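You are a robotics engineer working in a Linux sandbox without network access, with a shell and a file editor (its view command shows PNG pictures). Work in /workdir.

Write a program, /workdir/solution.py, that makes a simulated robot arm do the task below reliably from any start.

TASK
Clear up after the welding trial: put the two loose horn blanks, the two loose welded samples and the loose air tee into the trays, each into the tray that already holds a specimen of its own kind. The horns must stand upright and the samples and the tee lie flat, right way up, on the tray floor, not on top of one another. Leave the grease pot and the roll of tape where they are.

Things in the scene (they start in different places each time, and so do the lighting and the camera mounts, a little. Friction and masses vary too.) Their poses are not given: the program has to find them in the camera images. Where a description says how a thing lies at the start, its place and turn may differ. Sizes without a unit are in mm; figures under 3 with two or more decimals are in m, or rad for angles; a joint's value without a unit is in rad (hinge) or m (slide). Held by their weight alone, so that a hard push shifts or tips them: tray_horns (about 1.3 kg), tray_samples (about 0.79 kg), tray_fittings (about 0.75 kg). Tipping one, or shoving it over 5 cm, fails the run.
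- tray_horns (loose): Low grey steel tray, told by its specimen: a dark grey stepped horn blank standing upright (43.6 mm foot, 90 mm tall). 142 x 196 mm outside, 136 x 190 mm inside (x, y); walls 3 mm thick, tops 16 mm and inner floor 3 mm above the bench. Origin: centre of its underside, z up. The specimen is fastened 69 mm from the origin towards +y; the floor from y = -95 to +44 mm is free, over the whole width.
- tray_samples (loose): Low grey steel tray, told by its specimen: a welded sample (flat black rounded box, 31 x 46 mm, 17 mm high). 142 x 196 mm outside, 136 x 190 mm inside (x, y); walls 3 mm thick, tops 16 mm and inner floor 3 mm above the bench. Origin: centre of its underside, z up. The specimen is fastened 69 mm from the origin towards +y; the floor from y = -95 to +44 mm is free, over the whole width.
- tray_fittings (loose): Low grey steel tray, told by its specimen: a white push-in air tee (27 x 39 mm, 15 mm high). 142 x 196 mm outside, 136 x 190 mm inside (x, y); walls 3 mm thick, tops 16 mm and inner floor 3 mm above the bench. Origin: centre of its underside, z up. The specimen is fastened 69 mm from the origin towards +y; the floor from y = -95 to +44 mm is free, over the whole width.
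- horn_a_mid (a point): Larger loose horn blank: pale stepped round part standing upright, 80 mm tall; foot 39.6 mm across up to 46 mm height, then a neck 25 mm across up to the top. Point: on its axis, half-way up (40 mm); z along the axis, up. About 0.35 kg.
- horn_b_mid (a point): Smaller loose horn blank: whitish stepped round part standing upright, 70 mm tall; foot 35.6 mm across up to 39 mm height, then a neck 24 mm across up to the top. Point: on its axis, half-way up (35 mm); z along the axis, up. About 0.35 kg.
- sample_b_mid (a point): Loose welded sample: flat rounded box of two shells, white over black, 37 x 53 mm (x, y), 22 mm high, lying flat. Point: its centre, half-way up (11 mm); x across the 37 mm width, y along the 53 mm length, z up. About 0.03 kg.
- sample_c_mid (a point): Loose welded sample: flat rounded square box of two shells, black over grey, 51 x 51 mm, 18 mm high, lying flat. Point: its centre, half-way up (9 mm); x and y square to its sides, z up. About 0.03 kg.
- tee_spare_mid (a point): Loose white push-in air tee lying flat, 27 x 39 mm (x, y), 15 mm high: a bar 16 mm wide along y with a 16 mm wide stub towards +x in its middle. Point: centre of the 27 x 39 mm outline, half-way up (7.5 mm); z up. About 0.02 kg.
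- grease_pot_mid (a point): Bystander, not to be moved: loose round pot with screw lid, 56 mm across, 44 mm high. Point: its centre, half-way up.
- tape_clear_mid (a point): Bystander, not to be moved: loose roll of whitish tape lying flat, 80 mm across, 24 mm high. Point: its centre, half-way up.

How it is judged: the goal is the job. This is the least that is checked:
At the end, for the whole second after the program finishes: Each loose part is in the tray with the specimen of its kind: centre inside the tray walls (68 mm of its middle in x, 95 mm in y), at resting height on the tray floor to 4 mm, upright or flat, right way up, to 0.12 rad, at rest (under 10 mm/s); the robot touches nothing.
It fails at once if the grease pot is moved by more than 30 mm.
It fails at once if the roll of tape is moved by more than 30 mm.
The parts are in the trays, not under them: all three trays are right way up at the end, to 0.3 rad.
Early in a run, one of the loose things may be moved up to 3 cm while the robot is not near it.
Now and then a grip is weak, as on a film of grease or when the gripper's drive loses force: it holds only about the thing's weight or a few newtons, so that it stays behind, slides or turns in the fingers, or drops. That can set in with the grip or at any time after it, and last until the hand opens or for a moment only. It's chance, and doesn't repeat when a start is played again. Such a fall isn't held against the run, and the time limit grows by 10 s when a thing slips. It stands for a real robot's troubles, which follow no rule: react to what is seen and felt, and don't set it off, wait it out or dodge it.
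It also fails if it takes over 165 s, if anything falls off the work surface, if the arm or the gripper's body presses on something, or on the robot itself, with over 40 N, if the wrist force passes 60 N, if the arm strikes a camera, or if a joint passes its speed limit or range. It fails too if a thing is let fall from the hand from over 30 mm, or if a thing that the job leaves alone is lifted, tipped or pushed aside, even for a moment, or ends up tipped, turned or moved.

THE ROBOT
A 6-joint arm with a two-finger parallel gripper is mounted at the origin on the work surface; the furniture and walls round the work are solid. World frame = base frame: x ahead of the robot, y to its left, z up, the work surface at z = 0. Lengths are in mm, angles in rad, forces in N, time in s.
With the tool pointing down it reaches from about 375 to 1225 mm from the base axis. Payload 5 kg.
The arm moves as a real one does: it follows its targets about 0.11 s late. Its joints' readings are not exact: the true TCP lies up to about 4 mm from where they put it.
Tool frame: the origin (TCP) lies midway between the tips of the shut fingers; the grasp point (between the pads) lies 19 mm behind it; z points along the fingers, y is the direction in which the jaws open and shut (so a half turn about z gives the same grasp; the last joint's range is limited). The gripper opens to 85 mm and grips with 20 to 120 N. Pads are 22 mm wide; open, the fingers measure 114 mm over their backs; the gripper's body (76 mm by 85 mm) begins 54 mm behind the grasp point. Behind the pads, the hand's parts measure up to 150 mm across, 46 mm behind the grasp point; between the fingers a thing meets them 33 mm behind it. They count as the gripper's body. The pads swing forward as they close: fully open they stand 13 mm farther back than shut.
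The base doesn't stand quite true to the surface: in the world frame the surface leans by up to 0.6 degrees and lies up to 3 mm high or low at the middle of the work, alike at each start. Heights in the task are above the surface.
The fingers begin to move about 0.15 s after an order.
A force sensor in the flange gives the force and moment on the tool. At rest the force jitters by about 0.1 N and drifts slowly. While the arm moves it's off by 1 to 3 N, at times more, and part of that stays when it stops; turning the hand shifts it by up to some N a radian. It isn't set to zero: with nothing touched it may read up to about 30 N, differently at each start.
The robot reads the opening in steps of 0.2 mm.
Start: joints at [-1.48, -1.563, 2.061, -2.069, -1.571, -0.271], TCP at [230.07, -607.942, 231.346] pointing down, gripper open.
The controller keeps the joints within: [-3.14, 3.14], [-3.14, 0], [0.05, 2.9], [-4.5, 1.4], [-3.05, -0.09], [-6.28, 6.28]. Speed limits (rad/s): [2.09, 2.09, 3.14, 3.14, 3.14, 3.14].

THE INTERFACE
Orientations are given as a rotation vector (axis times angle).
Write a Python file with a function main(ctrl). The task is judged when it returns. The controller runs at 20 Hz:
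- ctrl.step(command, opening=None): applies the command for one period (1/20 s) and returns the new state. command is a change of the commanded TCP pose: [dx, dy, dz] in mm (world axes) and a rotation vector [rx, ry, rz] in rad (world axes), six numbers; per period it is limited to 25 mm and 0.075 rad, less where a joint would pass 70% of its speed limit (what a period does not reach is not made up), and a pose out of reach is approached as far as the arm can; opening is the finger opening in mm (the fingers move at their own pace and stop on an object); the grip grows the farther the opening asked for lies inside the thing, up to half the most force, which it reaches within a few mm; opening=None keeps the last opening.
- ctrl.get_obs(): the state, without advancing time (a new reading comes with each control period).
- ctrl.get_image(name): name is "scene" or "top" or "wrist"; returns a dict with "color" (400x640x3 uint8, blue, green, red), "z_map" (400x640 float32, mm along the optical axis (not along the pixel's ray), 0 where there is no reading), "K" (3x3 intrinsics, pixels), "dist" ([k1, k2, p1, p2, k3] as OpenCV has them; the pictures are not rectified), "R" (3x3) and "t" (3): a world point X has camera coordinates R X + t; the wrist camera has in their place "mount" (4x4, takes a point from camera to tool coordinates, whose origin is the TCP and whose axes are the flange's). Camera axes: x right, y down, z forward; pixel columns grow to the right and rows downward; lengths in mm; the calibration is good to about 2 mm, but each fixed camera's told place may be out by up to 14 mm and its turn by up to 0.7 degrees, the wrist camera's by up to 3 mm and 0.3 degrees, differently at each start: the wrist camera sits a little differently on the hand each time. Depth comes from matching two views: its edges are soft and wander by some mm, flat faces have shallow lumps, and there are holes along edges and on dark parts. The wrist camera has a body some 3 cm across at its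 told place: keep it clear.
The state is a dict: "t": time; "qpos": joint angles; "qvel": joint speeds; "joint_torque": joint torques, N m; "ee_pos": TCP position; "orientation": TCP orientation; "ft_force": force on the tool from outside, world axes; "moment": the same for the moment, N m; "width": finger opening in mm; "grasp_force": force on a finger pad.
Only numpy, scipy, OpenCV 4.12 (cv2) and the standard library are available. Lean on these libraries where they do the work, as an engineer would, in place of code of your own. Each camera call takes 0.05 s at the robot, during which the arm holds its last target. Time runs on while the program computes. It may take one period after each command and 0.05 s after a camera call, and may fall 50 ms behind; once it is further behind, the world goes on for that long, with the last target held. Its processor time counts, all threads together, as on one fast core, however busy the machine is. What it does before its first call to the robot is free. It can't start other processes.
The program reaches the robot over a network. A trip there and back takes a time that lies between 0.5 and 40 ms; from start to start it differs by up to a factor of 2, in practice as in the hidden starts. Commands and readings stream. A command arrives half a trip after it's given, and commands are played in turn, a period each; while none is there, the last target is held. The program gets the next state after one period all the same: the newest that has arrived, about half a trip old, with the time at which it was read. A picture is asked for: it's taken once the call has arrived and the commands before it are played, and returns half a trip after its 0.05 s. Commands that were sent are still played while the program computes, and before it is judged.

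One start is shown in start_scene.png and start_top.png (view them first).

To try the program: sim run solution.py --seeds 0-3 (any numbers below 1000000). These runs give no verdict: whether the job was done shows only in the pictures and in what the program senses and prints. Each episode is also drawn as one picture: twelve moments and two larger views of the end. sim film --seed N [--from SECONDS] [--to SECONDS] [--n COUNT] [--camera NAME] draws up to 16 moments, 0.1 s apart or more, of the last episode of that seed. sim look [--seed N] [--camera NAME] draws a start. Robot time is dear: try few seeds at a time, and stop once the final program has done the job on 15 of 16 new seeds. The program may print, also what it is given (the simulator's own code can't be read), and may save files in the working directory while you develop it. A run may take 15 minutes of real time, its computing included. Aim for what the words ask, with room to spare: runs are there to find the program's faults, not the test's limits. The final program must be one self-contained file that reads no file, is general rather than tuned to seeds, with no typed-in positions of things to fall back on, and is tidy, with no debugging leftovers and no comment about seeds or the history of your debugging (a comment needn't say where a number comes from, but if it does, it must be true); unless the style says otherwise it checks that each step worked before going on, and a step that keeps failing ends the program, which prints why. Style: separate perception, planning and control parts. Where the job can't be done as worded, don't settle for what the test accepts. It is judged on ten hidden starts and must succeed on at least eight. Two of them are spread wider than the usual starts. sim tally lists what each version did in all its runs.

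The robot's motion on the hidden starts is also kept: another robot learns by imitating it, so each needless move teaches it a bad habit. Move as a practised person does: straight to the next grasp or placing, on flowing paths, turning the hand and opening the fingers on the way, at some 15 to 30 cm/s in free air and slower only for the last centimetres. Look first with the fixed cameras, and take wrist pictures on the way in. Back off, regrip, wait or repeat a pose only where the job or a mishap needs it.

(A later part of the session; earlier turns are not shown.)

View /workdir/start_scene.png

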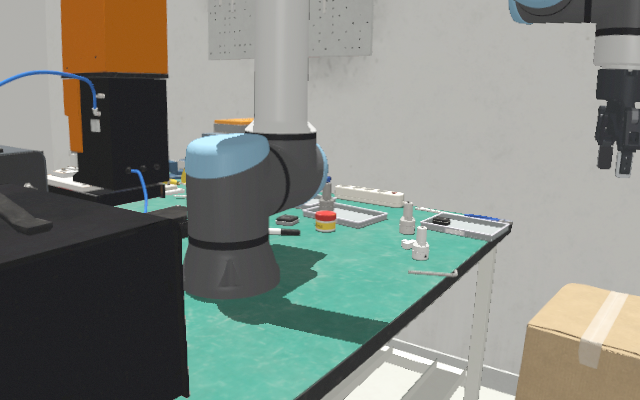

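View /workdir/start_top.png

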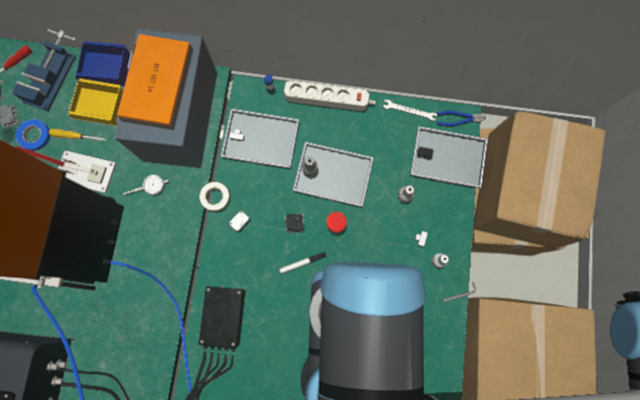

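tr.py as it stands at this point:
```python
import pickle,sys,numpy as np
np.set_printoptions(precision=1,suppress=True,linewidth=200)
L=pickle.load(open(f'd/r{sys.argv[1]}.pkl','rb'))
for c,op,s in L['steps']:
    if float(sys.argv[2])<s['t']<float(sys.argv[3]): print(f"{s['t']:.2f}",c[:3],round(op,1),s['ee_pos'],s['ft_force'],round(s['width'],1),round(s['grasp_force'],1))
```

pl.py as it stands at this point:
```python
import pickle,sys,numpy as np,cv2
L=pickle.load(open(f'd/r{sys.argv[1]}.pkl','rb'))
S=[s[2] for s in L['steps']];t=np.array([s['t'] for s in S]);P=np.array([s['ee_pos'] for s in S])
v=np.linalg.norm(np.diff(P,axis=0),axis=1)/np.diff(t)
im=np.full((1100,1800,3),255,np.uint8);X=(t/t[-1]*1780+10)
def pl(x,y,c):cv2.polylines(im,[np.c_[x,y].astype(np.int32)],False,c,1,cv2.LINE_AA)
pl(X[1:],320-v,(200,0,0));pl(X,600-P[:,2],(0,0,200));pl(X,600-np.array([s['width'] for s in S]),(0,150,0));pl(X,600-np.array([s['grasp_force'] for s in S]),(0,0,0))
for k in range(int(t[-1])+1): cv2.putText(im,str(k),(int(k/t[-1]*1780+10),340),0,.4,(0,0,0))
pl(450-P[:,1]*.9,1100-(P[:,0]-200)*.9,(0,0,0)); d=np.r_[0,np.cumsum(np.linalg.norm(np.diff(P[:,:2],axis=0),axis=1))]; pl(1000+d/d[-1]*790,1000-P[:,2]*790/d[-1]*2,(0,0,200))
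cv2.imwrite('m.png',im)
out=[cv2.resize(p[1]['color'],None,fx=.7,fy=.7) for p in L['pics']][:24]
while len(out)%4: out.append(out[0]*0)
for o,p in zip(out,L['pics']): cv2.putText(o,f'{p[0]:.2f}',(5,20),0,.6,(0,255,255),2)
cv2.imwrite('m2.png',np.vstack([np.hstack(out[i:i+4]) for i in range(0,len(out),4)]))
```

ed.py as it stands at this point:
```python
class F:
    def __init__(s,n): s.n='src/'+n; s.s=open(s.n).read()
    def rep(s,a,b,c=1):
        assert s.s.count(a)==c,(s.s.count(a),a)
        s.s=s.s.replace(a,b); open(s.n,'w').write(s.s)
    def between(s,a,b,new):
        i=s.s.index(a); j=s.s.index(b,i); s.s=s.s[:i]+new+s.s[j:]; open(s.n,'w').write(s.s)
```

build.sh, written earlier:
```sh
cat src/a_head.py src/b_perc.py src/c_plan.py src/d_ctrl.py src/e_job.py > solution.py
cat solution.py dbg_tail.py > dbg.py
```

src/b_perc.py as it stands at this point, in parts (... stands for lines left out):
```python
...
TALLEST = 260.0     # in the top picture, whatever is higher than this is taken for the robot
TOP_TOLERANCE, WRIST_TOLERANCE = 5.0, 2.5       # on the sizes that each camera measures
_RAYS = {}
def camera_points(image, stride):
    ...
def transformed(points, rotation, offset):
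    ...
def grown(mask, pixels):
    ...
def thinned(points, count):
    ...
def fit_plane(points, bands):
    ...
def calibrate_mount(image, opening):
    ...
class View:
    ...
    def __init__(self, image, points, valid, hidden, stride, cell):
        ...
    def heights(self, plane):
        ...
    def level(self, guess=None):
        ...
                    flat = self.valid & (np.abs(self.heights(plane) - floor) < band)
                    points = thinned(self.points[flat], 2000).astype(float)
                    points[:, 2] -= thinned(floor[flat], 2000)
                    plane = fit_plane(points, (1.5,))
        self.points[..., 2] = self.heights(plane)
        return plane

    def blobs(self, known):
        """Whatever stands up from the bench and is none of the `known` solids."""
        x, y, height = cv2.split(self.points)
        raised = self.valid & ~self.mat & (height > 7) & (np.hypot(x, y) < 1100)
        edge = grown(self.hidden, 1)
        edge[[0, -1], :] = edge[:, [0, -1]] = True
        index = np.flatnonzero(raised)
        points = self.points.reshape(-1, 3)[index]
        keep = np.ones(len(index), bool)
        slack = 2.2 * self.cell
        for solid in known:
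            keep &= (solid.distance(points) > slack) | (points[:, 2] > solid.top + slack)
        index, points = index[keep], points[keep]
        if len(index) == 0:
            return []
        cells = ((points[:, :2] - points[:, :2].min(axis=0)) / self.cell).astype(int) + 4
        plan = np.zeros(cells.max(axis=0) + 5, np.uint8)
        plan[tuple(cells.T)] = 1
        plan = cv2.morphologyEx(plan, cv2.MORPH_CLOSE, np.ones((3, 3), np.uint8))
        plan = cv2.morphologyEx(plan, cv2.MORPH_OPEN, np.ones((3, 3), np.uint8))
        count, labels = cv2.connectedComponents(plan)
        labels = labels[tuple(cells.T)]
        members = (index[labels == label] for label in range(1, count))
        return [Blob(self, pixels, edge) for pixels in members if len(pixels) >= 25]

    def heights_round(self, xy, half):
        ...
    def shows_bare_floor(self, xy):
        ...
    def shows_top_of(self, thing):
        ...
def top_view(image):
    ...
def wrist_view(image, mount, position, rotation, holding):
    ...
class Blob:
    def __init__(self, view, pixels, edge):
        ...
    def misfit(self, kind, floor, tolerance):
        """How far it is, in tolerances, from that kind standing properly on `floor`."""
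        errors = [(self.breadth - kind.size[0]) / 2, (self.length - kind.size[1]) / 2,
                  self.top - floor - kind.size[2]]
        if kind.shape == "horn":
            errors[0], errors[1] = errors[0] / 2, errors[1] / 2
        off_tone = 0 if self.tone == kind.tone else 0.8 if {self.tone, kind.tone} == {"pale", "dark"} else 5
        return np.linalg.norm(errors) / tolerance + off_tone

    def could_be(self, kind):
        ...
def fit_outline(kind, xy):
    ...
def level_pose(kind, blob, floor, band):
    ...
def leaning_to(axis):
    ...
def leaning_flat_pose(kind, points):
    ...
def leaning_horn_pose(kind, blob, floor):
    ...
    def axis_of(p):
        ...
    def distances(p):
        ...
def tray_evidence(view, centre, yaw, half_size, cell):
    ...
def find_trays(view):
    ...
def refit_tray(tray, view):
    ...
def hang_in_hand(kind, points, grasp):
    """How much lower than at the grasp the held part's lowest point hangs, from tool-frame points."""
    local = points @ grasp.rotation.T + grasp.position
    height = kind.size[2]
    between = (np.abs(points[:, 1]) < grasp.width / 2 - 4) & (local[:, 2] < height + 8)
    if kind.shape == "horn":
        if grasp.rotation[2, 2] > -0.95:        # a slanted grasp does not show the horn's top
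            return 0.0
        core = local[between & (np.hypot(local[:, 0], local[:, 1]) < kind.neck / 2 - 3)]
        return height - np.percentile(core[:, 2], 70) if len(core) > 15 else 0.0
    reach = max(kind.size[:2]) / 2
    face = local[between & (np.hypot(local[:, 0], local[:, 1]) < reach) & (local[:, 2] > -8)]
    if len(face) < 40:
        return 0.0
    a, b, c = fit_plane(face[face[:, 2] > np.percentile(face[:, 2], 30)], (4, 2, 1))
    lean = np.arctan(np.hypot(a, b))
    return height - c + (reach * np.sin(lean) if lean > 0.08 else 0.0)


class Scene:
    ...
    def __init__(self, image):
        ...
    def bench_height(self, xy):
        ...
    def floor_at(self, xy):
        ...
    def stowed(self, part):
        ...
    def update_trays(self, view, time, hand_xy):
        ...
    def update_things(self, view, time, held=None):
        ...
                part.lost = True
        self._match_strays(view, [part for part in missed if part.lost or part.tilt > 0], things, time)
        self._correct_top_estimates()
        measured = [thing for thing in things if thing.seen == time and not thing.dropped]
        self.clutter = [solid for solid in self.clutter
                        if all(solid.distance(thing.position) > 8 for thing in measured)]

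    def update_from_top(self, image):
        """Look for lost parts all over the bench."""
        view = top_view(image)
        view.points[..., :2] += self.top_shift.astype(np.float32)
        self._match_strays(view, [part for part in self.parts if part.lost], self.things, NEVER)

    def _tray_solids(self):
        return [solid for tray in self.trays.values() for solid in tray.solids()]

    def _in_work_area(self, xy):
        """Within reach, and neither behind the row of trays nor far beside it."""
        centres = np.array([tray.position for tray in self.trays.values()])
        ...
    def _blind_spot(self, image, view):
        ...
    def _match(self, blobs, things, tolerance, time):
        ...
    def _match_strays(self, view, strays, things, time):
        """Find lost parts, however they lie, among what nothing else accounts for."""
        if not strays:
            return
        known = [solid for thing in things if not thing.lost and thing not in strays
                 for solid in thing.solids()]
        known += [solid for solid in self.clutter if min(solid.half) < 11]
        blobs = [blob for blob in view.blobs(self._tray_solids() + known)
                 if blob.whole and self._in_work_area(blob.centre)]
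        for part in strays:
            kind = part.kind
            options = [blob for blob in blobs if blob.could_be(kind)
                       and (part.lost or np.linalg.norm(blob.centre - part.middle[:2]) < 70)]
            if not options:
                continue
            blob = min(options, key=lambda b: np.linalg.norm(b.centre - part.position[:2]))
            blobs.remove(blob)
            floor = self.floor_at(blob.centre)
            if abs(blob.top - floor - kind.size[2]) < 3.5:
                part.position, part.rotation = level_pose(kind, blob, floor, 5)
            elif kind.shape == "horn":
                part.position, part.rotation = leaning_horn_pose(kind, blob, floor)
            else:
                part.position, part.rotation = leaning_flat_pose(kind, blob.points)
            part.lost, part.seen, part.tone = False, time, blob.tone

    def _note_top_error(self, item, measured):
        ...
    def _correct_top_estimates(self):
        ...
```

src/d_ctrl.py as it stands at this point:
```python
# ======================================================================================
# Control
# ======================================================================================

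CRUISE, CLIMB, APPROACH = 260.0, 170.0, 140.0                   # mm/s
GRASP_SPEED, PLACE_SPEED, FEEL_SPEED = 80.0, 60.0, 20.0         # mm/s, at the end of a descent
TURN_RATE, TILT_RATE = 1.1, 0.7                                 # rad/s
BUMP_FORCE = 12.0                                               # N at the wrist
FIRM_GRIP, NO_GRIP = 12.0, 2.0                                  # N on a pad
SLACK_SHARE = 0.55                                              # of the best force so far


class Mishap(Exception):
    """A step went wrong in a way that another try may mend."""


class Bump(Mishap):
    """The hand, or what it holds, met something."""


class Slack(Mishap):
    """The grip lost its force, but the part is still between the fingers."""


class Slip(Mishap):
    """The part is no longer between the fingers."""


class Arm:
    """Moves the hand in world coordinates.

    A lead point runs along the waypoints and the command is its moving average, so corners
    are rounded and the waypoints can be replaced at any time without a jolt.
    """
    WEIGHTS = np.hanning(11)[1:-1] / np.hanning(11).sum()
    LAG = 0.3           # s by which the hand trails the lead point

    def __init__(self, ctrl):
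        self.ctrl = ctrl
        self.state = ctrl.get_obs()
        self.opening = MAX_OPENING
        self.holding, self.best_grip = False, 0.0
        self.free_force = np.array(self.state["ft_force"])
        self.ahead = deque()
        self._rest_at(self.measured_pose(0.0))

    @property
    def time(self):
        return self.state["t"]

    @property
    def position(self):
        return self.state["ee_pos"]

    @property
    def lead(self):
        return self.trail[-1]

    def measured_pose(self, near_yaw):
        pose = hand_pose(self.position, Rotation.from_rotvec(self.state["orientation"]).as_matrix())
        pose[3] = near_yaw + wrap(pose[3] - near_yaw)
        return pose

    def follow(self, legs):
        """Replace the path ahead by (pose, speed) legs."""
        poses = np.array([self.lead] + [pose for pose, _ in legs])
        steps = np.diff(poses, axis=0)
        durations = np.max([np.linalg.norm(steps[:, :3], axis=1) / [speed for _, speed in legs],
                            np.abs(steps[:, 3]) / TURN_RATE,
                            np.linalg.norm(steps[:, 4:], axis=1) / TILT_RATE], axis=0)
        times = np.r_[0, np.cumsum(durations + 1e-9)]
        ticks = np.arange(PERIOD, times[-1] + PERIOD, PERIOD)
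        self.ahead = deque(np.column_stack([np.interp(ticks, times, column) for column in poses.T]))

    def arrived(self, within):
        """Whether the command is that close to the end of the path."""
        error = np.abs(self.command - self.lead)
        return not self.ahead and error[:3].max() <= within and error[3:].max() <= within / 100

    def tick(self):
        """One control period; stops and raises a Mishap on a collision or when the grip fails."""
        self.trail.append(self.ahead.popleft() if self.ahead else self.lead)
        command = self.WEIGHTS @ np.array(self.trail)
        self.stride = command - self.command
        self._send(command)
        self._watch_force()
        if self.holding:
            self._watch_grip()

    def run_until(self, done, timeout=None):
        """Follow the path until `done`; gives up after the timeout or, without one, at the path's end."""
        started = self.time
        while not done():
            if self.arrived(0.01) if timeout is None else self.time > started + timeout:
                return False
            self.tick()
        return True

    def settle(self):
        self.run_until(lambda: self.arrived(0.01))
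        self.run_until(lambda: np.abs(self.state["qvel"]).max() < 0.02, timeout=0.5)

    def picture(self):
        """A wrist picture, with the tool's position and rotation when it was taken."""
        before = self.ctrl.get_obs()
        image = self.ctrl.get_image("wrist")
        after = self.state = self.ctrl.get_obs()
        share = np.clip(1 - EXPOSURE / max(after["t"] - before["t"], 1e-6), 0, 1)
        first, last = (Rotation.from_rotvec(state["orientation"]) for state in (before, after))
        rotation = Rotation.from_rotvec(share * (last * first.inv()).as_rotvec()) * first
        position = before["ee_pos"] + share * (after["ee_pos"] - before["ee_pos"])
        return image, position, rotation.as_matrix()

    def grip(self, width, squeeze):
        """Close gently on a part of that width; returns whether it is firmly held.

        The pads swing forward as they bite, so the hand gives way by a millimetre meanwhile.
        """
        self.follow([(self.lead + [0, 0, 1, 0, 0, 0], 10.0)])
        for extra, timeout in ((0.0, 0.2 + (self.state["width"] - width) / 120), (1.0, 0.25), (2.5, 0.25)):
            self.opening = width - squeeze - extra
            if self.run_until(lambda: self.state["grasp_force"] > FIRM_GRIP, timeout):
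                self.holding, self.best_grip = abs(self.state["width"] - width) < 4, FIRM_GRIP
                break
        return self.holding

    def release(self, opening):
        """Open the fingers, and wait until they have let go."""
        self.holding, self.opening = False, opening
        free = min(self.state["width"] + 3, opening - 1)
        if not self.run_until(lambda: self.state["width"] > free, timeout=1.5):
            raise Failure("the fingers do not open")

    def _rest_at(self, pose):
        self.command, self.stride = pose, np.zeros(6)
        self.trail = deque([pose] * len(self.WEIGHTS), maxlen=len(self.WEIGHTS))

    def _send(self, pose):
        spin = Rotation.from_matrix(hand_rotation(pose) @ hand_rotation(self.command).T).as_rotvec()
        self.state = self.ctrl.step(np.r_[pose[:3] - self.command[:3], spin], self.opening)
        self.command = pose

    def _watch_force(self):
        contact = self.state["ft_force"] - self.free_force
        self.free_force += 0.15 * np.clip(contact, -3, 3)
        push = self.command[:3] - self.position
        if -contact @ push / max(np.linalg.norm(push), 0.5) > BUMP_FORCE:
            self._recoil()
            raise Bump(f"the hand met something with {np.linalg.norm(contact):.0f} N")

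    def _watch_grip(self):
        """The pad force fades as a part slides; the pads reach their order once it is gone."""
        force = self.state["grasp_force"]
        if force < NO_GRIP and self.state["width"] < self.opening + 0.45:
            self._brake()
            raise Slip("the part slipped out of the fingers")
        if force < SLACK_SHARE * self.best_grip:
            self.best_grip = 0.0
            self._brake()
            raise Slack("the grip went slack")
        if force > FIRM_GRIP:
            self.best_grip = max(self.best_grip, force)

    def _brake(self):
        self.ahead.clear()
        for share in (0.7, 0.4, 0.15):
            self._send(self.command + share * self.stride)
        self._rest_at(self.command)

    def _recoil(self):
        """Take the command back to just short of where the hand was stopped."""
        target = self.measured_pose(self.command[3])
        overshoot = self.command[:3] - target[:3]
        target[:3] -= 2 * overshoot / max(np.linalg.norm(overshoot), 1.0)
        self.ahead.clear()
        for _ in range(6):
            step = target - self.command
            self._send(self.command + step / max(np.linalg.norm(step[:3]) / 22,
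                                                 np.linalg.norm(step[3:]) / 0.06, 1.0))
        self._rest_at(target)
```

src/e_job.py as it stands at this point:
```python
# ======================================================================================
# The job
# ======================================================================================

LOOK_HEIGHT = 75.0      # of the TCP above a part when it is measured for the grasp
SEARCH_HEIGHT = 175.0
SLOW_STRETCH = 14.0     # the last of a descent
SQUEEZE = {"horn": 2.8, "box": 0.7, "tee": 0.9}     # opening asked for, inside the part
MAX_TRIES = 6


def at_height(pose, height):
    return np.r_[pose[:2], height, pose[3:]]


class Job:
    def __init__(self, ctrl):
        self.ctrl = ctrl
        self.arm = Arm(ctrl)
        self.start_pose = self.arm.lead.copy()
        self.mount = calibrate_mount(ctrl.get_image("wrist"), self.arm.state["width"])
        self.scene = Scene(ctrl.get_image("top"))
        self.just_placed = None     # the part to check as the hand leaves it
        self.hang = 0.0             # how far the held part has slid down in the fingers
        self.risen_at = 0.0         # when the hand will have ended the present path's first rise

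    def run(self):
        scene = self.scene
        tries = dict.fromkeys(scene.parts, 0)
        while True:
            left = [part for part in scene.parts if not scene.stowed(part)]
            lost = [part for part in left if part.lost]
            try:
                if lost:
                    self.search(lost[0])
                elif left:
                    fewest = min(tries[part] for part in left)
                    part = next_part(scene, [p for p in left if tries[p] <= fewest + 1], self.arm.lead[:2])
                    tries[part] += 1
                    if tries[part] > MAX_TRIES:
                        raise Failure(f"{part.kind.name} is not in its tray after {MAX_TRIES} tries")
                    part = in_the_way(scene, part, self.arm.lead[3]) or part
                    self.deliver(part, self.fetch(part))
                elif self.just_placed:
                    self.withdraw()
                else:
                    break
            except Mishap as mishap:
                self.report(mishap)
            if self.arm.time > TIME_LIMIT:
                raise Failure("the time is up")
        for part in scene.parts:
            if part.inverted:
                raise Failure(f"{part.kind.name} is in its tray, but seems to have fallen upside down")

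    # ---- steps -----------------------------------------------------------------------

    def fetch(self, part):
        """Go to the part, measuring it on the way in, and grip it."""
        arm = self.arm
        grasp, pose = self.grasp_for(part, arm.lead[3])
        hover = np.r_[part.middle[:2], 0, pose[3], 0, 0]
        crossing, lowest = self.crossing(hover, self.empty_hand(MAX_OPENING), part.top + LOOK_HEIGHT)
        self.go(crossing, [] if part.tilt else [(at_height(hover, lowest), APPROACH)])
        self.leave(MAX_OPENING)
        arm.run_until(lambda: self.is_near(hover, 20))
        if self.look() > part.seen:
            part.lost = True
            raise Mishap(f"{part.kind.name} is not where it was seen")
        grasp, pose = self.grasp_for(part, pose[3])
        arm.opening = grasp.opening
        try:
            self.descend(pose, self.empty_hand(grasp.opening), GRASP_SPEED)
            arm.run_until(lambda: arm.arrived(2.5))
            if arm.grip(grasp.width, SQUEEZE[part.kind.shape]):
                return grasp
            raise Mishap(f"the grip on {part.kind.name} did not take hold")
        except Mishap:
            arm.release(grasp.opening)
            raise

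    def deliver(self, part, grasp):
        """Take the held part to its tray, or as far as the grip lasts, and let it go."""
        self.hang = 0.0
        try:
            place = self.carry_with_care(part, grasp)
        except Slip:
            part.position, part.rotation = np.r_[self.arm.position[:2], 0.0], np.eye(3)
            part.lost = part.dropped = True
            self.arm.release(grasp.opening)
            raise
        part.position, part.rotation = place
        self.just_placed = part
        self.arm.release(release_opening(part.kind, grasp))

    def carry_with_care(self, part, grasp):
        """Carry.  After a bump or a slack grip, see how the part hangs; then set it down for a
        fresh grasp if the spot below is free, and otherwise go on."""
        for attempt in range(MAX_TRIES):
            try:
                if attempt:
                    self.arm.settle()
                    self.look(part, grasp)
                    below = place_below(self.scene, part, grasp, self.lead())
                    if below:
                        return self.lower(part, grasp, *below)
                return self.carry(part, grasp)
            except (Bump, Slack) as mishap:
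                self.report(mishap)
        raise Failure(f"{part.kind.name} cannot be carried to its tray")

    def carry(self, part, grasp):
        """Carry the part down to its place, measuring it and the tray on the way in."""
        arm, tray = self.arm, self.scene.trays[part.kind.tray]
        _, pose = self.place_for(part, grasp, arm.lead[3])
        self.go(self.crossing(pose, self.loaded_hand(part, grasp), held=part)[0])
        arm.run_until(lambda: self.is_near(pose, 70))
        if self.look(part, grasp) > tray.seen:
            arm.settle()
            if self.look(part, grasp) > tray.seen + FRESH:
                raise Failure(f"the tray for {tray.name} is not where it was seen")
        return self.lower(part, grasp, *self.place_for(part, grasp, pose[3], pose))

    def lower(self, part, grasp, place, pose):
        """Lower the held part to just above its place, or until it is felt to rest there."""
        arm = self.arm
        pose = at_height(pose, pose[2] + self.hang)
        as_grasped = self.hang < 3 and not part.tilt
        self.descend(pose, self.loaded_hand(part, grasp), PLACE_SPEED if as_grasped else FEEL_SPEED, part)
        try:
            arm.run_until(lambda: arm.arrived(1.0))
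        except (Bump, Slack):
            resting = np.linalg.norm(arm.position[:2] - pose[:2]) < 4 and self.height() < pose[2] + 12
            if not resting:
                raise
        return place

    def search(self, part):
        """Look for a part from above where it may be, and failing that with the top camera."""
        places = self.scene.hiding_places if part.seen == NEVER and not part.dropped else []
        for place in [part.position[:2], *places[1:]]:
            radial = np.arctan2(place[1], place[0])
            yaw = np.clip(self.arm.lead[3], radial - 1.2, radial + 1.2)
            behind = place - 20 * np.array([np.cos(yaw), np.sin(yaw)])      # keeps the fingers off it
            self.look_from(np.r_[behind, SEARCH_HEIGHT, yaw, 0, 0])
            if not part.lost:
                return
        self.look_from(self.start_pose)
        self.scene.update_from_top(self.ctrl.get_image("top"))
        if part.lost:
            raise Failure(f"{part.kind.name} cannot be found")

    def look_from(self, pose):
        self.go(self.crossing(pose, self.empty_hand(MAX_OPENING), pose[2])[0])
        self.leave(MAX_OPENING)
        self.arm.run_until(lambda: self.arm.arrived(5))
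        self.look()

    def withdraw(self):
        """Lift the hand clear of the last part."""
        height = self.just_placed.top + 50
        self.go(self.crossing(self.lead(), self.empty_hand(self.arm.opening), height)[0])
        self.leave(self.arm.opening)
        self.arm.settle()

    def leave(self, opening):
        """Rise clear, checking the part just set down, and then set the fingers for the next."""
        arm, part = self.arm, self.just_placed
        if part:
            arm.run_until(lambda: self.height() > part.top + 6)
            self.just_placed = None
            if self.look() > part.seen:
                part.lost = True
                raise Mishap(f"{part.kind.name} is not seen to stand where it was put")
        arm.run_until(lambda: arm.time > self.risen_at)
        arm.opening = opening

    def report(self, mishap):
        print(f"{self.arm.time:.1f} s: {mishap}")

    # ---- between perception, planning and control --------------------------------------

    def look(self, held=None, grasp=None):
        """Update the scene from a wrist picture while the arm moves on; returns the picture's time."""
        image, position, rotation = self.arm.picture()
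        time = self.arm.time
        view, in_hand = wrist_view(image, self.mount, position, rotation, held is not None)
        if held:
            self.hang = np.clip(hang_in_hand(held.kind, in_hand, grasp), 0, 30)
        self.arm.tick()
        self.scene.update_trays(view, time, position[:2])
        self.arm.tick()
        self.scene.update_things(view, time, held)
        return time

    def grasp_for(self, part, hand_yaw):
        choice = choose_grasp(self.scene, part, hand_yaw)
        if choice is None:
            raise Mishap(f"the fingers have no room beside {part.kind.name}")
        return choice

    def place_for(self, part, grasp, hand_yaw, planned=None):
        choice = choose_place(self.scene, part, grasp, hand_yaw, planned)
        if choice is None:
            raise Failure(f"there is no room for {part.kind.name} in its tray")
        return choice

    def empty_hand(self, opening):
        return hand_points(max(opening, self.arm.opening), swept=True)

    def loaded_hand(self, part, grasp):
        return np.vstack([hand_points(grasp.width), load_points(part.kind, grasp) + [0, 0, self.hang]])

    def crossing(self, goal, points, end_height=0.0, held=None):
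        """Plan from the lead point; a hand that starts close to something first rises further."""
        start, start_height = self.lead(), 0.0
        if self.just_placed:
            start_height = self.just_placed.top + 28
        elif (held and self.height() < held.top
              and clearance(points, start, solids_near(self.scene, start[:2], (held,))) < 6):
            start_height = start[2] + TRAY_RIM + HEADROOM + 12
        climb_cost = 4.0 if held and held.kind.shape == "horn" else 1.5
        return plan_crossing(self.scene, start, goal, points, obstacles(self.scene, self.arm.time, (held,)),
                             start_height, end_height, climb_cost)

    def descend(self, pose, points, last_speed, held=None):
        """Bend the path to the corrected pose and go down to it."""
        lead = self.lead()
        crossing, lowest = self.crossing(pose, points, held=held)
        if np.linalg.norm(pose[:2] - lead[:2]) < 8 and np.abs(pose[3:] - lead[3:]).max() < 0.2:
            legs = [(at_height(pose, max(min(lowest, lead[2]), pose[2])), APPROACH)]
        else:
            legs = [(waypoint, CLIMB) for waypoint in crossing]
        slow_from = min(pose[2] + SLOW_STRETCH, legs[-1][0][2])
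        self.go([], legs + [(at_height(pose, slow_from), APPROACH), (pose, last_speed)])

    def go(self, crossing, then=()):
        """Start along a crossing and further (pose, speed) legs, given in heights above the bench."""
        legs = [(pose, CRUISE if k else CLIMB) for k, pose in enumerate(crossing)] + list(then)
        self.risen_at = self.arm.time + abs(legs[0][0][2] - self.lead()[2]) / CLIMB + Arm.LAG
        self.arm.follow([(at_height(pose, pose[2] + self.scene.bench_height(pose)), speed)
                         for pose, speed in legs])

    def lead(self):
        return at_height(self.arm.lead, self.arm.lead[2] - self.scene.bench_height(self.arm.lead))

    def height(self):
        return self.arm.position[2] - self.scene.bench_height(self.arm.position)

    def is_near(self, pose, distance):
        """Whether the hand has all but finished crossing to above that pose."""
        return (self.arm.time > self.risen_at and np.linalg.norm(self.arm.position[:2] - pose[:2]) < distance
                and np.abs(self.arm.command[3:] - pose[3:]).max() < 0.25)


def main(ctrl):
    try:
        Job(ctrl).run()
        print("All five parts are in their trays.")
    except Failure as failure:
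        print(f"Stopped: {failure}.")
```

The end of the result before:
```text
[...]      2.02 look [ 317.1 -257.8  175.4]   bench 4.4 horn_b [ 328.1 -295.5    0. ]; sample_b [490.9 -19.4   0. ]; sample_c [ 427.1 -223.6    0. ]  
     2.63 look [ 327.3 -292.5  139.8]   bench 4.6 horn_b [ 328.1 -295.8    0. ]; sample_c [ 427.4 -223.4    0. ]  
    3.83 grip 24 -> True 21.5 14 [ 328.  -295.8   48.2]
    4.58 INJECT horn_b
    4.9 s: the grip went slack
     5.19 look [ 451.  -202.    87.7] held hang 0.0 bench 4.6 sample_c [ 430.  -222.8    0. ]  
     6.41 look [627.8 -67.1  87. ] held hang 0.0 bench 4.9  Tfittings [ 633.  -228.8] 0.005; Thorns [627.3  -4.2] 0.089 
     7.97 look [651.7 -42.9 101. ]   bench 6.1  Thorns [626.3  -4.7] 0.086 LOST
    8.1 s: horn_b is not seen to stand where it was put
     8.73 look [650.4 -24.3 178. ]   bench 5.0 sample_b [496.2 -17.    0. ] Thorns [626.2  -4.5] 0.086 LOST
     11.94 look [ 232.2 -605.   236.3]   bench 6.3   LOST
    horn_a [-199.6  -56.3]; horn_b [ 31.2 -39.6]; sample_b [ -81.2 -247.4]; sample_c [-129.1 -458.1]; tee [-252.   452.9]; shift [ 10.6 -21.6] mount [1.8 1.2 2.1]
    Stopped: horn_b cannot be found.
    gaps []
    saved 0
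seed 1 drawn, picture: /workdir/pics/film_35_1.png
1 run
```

```bash
cd /workdir; python3 tr.py 0 4.5 5.6; python3 pl.py 0
```

View /workdir/m2.png

View /workdir/pics/film_35_1.png

```text
4.53 [10.3  7.9  0.2] 21.2 [ 364.  -268.6   86.2] [  1.8 -12.1  -8.2] 21.5 14.5
4.58 [10.3  7.9  0.2] 21.2 [ 373.9 -261.    86.8] [  1.6 -12.8  -7.8] 21.5 14.5
4.63 [10.3  7.9  0.1] 22.7 [ 384.  -253.2   87.1] [  3.4 -11.8  -8.7] 21.5 14.5
4.68 [10.3  7.9  0. ] 22.7 [ 394.3 -245.4   87.3] [  2.  -12.9  -9.6] 21.5 14.5
4.73 [10.3  7.9  0. ] 22.7 [ 404.6 -237.5   87.4] [  2.4 -11.8  -7.8] 21.5 14.5
4.78 [10.3  7.9  0. ] 22.7 [ 414.9 -229.6   87.5] [  1.7 -12.5  -5.9] 22.6 0.0
4.83 [7.2 5.5 0. ] 22.7 [ 425.3 -221.9   87.7] [  2.4 -11.3  -4.9] 22.6 0.0
4.88 [4.1 3.2 0. ] 22.7 [ 434.7 -214.8   87.8] [  3.2 -11.3  -5.1] 22.6 0.0
4.93 [1.6 1.2 0. ] 22.7 [ 442.  -209.1   87.8] [  2.9 -10.8  -5.4] 22.6 0.0
4.98 [-0.  0. -0.] 22.7 [ 446.8 -205.3   87.8] [  2.4 -11.8  -4.4] 22.6 0.0
5.03 [0. 0. 0.] 22.7 [ 449.3 -203.3   87.8] [  2.4 -11.3  -4.8] 22.6 0.0
5.08 [0. 0. 0.] 22.7 [ 450.4 -202.5   87.8] [  1.7 -11.1  -5.3] 22.6 0.0
5.13 [0. 0. 0.] 22.7 [ 450.8 -202.1   87.7] [  2.2 -11.3  -4.9] 22.6 0.0
5.24 [0. 0. 0.] 22.7 [ 451.  -202.    87.7] [  1.6 -11.3  -4.9] 22.6 0.0
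5.29 [0. 0. 0.] 22.7 [ 451.  -202.    87.7] [  1.6 -11.4  -4.8] 22.6 0.0
5.34 [0.2 0.2 0. ] 22.7 [ 451.  -202.    87.7] [  1.8 -11.4  -4.8] 22.6 0.0
5.39 [0.9 0.7 0. ] 22.7 [ 451.1 -201.9   87.7] [  1.5 -11.6  -4.9] 22.6 0.0
5.44 [2.3 1.7 0. ] 22.7 [ 451.4 -201.6   87.7] [  1.3 -12.2  -4.7] 22.6 0.0
5.49 [4.1 3.2 0. ] 22.7 [ 452.5 -200.8   87.7] [  1.  -12.3  -5.3] 22.6 0.0
5.54 [6.2 4.7 0. ] 22.7 [ 454.8 -199.1   87.7] [  1.5 -12.7  -5. ] 22.6 0.0
5.59 [8.1 6.2 0. ] 22.7 [ 458.7 -196.1   87.7] [  0.3 -12.   -5.6] 22.6 0.0
```

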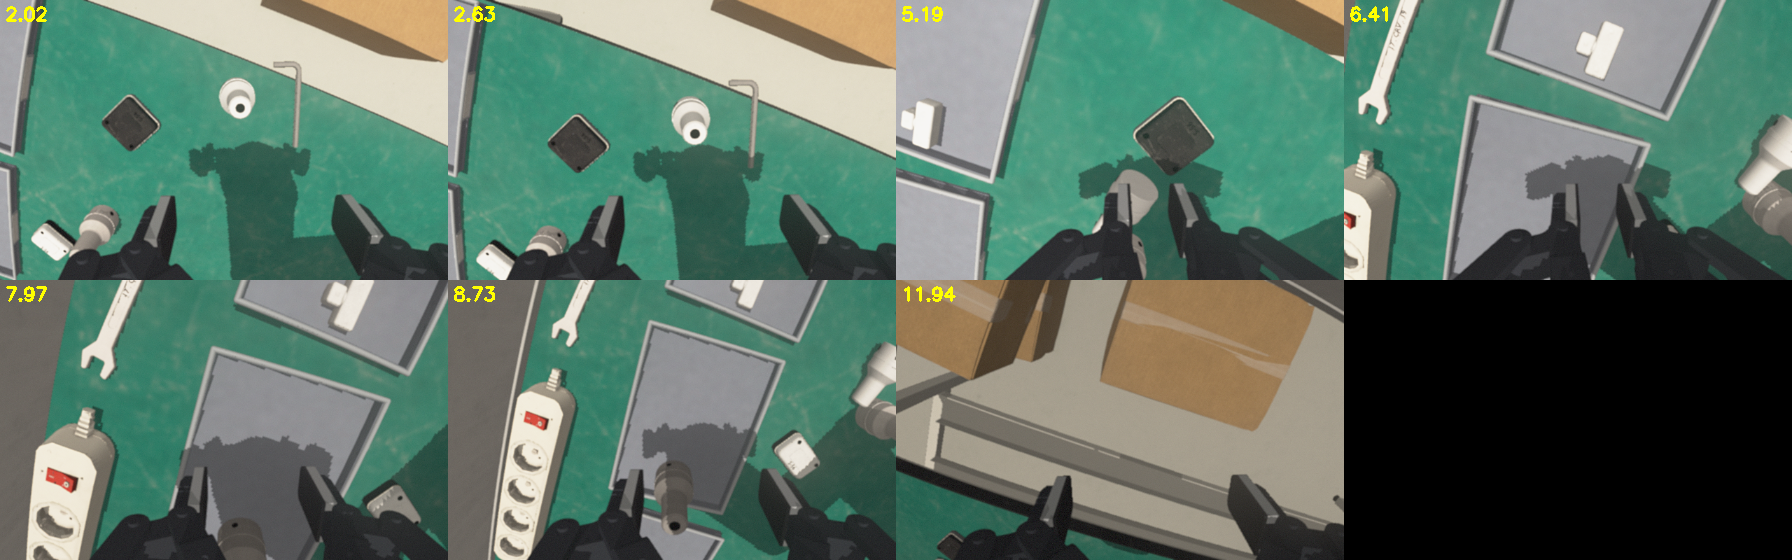

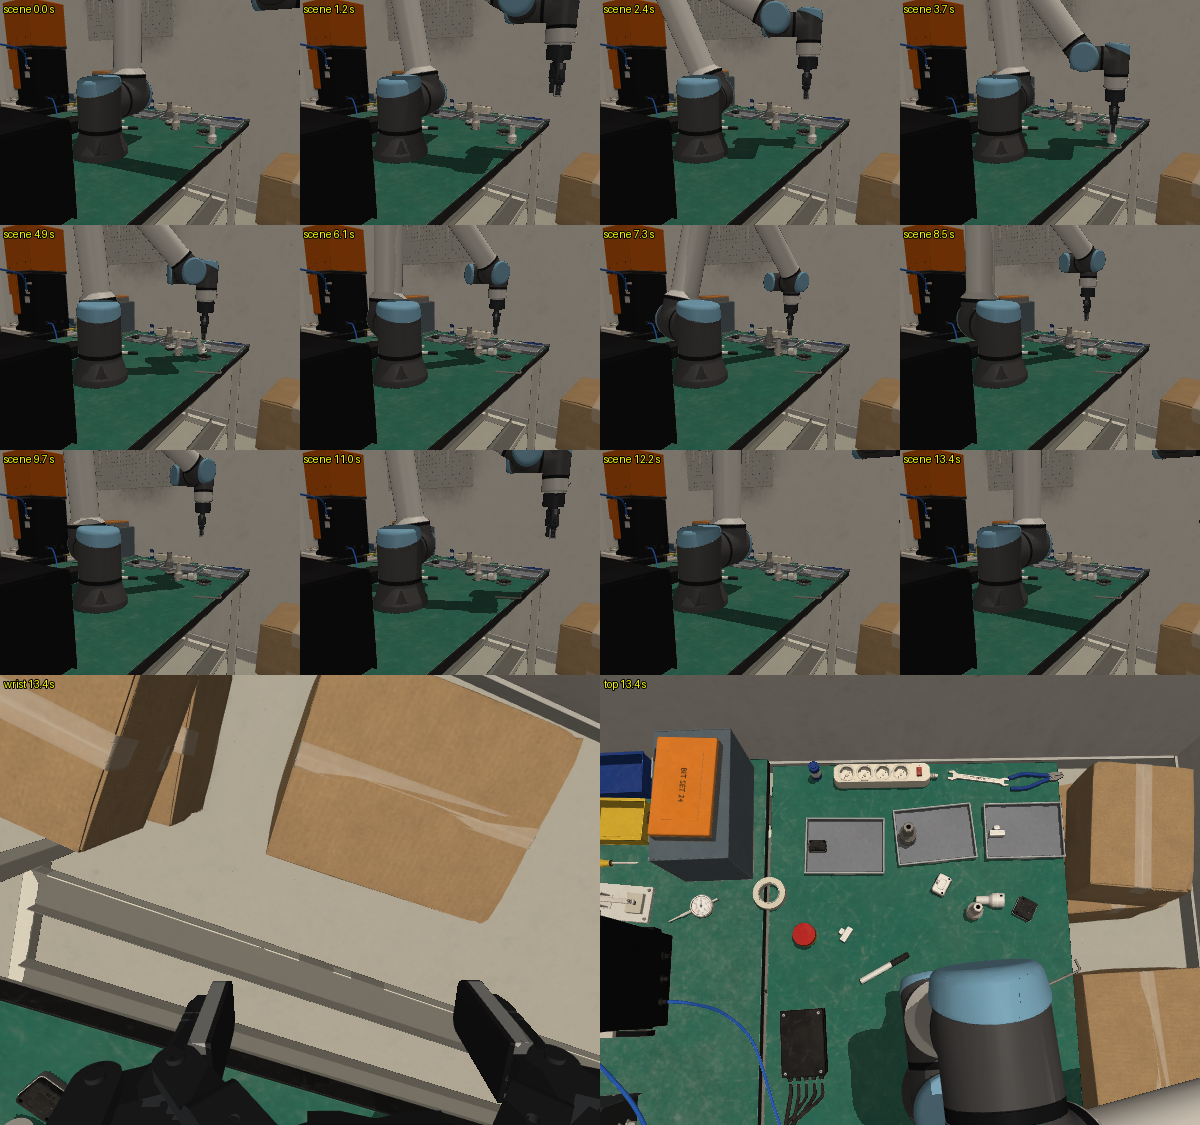

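```bash
cd /workdir; python3 - <<'E'
from ed import F
f=F('b_perc.py')
f.rep('''    """How much lower than at the grasp the held part's lowest point hangs, from tool-frame points."""''','''    """How much lower than at the grasp the held part hangs, or None if it is not in the hand."""''')
f.rep("if len(core) > 15 else 0.0","if len(core) > 15 else None")
f.rep('''    if len(face) < 40:
        return 0.0''','''    if len(face) < 40:
        return None''')
f.rep('''    def blobs(self, known):
        """Whatever stands up from the bench and is none of the `known` solids."""''','''    def blobs(self, known, above=7):
        """Whatever stands up from the bench and is none of the `known` solids."""''')
f.rep("(height > 7) & (np.hypot","(height > above) & (np.hypot")
f.between("        errors = [(self.breadth","        off_tone",'''        sides = np.array([self.breadth, self.length])
        if kind.shape == "horn":        # its foot may be seen whole, in part or not at all
            errors = (sides - np.clip(sides, kind.neck, kind.size[0])) / 3
        else:
            errors = (sides - kind.size[:2]) / 2
        errors = np.r_[errors, self.top - floor - kind.size[2]]
''')
f.between("    def update_from_top","    def _tray_solids",'''    def unexplained_places(self, image):
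        """Where a top picture shows something that the scene does not account for, biggest first."""
        view = top_view(image)
        view.points[..., :2] += self.top_shift.astype(np.float32)
        blobs = [blob for blob in view.blobs(self._known_solids(self.things))
                 if blob.breadth > 14 and blob.top > 11 and self._in_work_area(blob.centre)]
        return [blob.centre for blob in sorted(blobs, key=lambda blob: -len(blob.points))]

    def _known_solids(self, things):
        return (self._tray_solids() + [solid for solid in self.clutter if min(solid.half) < 11]
                + [solid for thing in things if not thing.lost for solid in thing.solids()])

''')
f.between("        known = [solid for thing in things if not thing.lost and","        for part in strays:",'''        horns = [thing for thing in things if thing.kind.shape == "horn" and thing.seen != time]
        necks = [blob for blob in view.blobs(self._tray_solids(), above=56) if blob.whole and
                 all(np.linalg.norm(blob.centre - thing.position[:2]) > 15 for thing in things if thing.seen == time)]
        self._match(necks, horns, WRIST_TOLERANCE, time)        # upright, with something against them
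        strays = [part for part in strays if part.seen != time]
        known = self._known_solids([thing for thing in things if thing not in strays])
        blobs = [blob for blob in view.blobs(known) if blob.whole and self._in_work_area(blob.centre)]
''')
f=F('d_ctrl.py')
f.rep("CRUISE, CLIMB, APPROACH = 260.0, 170.0, 140.0                   # mm/s","CRUISE, HEAVY_CRUISE = 260.0, 215.0                             # mm/s\nCLIMB, APPROACH = 170.0, 140.0                                  # mm/s")
f.rep("self._brake()","self.brake()",2)
f.between("    def _brake","    def _recoil","")
f.rep('''    def picture(self):''','''    def brake(self):
        """Stop more sharply than the moving average would."""
        self.ahead.clear()
        for share in (0.7, 0.4, 0.15):
            self._send(self.command + share * self.stride)
        self._rest_at(self.command)

    def picture(self):''')
f=F('e_job.py')
f.rep('''            self.hang = np.clip(hang_in_hand(held.kind, in_hand, grasp), 0, 30)
''','''            hang = hang_in_hand(held.kind, in_hand, grasp)
            if hang is not None:
                self.hang = np.clip(hang, 0, 30)
            elif self.arm.state["grasp_force"] < NO_GRIP:
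                self.arm.brake()
                raise Slip("the hand is empty")
''')
f.between("    def search(","    def look_from",'''    def search(self, part):
        """Look for a part where it may be, and failing that wherever the top camera suggests."""
        never_found = part.seen == NEVER and not part.dropped
        if self.found_at(part, self.scene.hiding_places if never_found else [part.position[:2]]):
            return
        self.look_from(self.start_pose)
        if not self.found_at(part, self.scene.unexplained_places(self.ctrl.get_image("top"))[:4]):
            raise Failure(f"{part.kind.name} cannot be found")

    def found_at(self, part, places):
        for place in places:
            radial = np.arctan2(place[1], place[0])
            yaw = np.clip(self.arm.lead[3], radial - 1.2, radial + 1.2)
            behind = place - 20 * np.array([np.cos(yaw), np.sin(yaw)])      # keeps the fingers off it
            self.look_from(np.r_[behind, SEARCH_HEIGHT, yaw, 0, 0])
            self.look()
            if not part.lost:
                return True
        return False

''')
f.rep('''        self.arm.run_until(lambda: self.arm.arrived(5))
        self.look()
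''','''        self.arm.run_until(lambda: self.arm.arrived(5))
''')
f.rep("self.look_from(","self.move_empty(",2)
f.rep("def look_from(","def move_empty(")
f.rep('''        self.go(self.crossing(pose, self.loaded_hand(part, grasp), held=part)[0])
''','''        crossing, _ = self.crossing(pose, self.loaded_hand(part, grasp), held=part)
        self.go(crossing, speed=HEAVY_CRUISE if part.kind.shape == "horn" else CRUISE)
''')
f.rep("def go(self, crossing, then=()):","def go(self, crossing, then=(), speed=CRUISE):")
f.rep("(pose, CRUISE if k else CLIMB)","(pose, speed if k else CLIMB)")
f.rep('''self.scene.bench_height(pose)), speed)
                         for pose, speed in legs])''','''self.scene.bench_height(pose)), pace)
                         for pose, pace in legs])''')
f.rep('''            part.position, part.rotation = np.r_[self.arm.position[:2], 0.0], np.eye(3)
''','''            part.position, part.rotation = np.r_[self.arm.position[:2], 0.0], np.eye(3)
''')
E
sh build.sh; cat dbg.py fault.py > flt.py; echo "WHEN={'horn_a':(.05,99,-.9),'horn_b':(.7,99,-1.3),'sample_b':(.7,99,0.0),'sample_c':(.8,3,0.1),'tee':(0.1,99,0.5)}" >> flt.py; rm d/r*; sim run flt.py --seeds 1-2
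```

```text
seed 1: ran (20.62 s, 0.12 s of it while the program computed)
  peaks (forces smoothed over 0.04 s; joint_speed as a share of its limit): {'wrist_N': 4.95, 'joint_speed': 0.37}
  printed:
    hiding horn_b [ 315.8 -274.7    0. ] [array([ 324.7, -274.2])]
     2.00 look [ 317.1 -257.8  175.4]   bench 4.4 horn_b [ 328.1 -295.5    0. ]; sample_b [491.3 -19.8   0. ]; sample_c [ 427.1 -223.5    0. ]  
     2.61 look [ 327.3 -292.5  139.8]   bench 4.6 horn_b [ 327.7 -296.1    0. ]; sample_c [ 427.3 -223.8    0. ]  
    3.81 grip 24 -> True 21.5 14 [ 327.7 -296.    48.2]
    4.56 INJECT horn_b
    4.9 s: the grip went slack
     5.17 look [ 429.4 -218.6   87.8] held hang 21.8 bench 4.5   
    7.2 s: the hand is empty
     7.80 look [628.1 -44.4 176.6]   bench 5.9  Tfittings [ 631.3 -229.1] 0.003; Thorns [626.1  -4.5] 0.087 LOST
     12.57 look [ 348.6 -275.8  180.6]   bench 4.7 horn_b [ 383.2 -258.    17.8] tilt 1.57; sample_c [ 430.5 -222.9    0. ]  
     13.72 look [ 357.  -280.9  135. ]   bench 4.7 horn_b [ 383.9 -257.9   17.8] tilt 1.57  
    16.07 grip 35.6 -> True 33.3 25 [ 367.8 -274.9   18.1]
     18.54 look [625.1 -72.4  96.8] held hang 0.0 bench 5.3  Tfittings [ 632.9 -228.4] 0.006 
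     19.21 look [658.  -46.6 102.1] held hang 0.0 bench 5.5 sample_c [ 436.1 -219.4    0. ] Tfittings [ 632.9 -227.7] 0.006 
    horn_a [-200.1  -56.5]; horn_b [-263.2 -231.5]; sample_b [ -85.2 -250.2]; sample_c [-122.8 -453.8]; tee [-252.   451.6]; shift [ 10. -22.] mount [1.8 1.2 2.1]
    Stopped: the tray for horns is not where it was seen.
    gaps []
    saved 0
seed 2: ran (35.73 s, 0.52 s of it while the program computed)
  peaks (forces smoothed over 0.04 s; joint_speed as a share of its limit): {'wrist_N': 5.11, 'joint_speed': 0.31}
  printed:
    hiding sample_b [ 423.1 -225.7    0. ] [array([ 347.5, -244.7])]
     2.09 look [ 339.3 -229.7  175.6]   bench 4.4 horn_a [ 482.2 -279.5    0. ]; sample_b [ 413.1 -233.1    0. ]  
     3.61 look [430.2  23.3  80.3]   bench 2.2 tee [434.   27.8   0. ] Tsamples [566.9  52.5] -0.094 
    4.71 grip 39 -> True 39.1 13 [435.4  24.    6.1]
    4.86 INJECT tee
    5.2 s: the grip went slack
     5.47 look [441.3  25.   38.2] held hang 0.0 bench 2.9  Tsamples [566.8  51.9] -0.093 
     6.84 look [441.2  25.6  46. ]   bench 4.3 tee [440.   27.5   0. ] Tsamples [566.8  51.9] -0.092 
     7.00 look [440.8  26.7  65.5]   bench 3.2 tee [439.9  27.3   0. ] Tsamples [566.8  52. ] -0.092 
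    8.20 grip 39 -> True 38.4 17 [441.7  23.7   7.1]
     9.71 look [630.4 207.2  45.6] held hang 0.8 bench 3.2  Tfittings [643.8 261.6] -0.074; Tsamples [568.7  54. ] -0.091 
     11.18 look [636.5 237.4  44.1]   bench 4.2 tee [641.9 237.3   3. ] Tfittings [644.  263.1] -0.075 
     12.54 look [389.6 383.1 130.5]   bench 0.1 horn_b [394.  384.4   0. ]; sample_c [356.2 278.    0. ]; tape [482.4 410.3   0. ]  
    13.74 grip 24 -> True 21.5 15 [393.9 384.4  43.7]
    14.44 INJECT horn_b
    14.8 s: the grip went slack
    15.4 s: the hand is empty
     16.02 look [420.7 287.2 171.5]   bench 1.2 horn_b [415.7 272.7  17.8] tilt 1.57; sample_c [352.9 273.9   0. ]; grease_pot [419.2 120.8   0. ]; tape [483.6 408.4   0. ]  
    16.1 s: the fingers have no room beside horn_b
    16.1 s: the fingers have no room beside sample_c
    16.1 s: the fingers have no room beside sample_c
     18.79 look [ 482.1 -278.   145.9]   bench 5.8 horn_a [ 486.5 -279.6    0. ]; sample_b [ 416.4 -234.3    0. ] Thorns [ 622.2 -242.6] -0.088 
    19.99 grip 25 -> True 22.6 19 [ 486.5 -279.6   56.5]
    20.09 INJECT horn_a
    20.4 s: the grip went slack
     20.66 look [ 488.2 -279.6   81.8] held hang 25.6 bench 5.8  Thorns [ 622.6 -242.6] -0.089 
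     21.52 look [ 488.2 -279.6  112.5]   bench 7.1 horn_a [ 488.3 -280.9    0. ]; sample_b [ 416.9 -233.6    0. ] Thorns [ 622.5 -242.6] -0.087 
     21.69 look [ 488.3 -279.7  132.2]   bench 7.4 horn_a [ 488.1 -281.     0. ]; sample_b [ 416.5 -233.8    0. ] Thorns [ 622.6 -242.7] -0.086 
    23.04 grip 25 -> True 22.6 17 [ 488.1 -281.    58. ]
     24.11 look [ 614.4 -284.1   95.7] held hang 2.2 bench 6.9  Thorns [ 625.5 -242.2] -0.087 
     25.67 look [ 636.4 -281.5  113.1]   bench 7.0 horn_a [ 651.3 -284.8    3. ] Thorns [ 624.  -241.7] -0.090 
     26.73 look [ 418.2 -234.2   86.1]   bench 4.8 sample_b [ 415.3 -231.7    0. ]  
    27.88 grip 53 -> True 52.6 21 [ 415.4 -231.8    6.7]
    28.62 INJECT sample_b
    29.0 s: the grip went slack
     29.29 look [ 504.5 -105.3   44.8] held hang 0.4 bench 4.4  Tsamples [568.3  51.1] -0.096; Thorns [ 622.9 -239.9] -0.087 
     30.81 look [ 504.6 -105.4   64.3]   bench 6.0 sample_b [ 504.8 -104.8    0. ] Tsamples [568.4  51.1] -0.097 
     30.98 look [ 504.7 -105.4   81.5]   bench 5.8 sample_b [ 504.6 -104.7    0. ] Tsamples [568.3  51.1] -0.096; Thorns [ 623. -240.] -0.085 
    32.23 grip 53 -> True 52.6 21 [ 504.6 -104.8    7.6]
     33.18 look [578.1  -2.8  44.2] held hang 1.7 bench 4.1  Tsamples [568.7  52.3] -0.093 
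    34.1 s: the fingers have no room beside horn_b
    34.1 s: the fingers have no room beside horn_b
    34.1 s: the fingers have no room beside sample_c
    34.1 s: the fingers have no room beside horn_b
    34.1 s: the fingers have no room beside sample_c
    34.1 s: the fingers have no room beside horn_b
    34.1 s: the fingers have no room beside sample_c
    horn_a [ 32.1 -42.2]; horn_b [-250.   493.2]; sample_b [ 31. -25.]; sample_c [-235.4  200.6]; tee [ -0.2 -25.9]; shift [-7.5 -4.3] mount [ 3.2 -1.3  0.9]
    Stopped: horn_b is not in its tray after 6 tries.
    gaps [(16.1, 0.17)]
    saved 1
seed 1 drawn, picture: /workdir/pics/film_37_1.png
seed 2 drawn, picture: /workdir/pics/film_37_2.png
2 run
```

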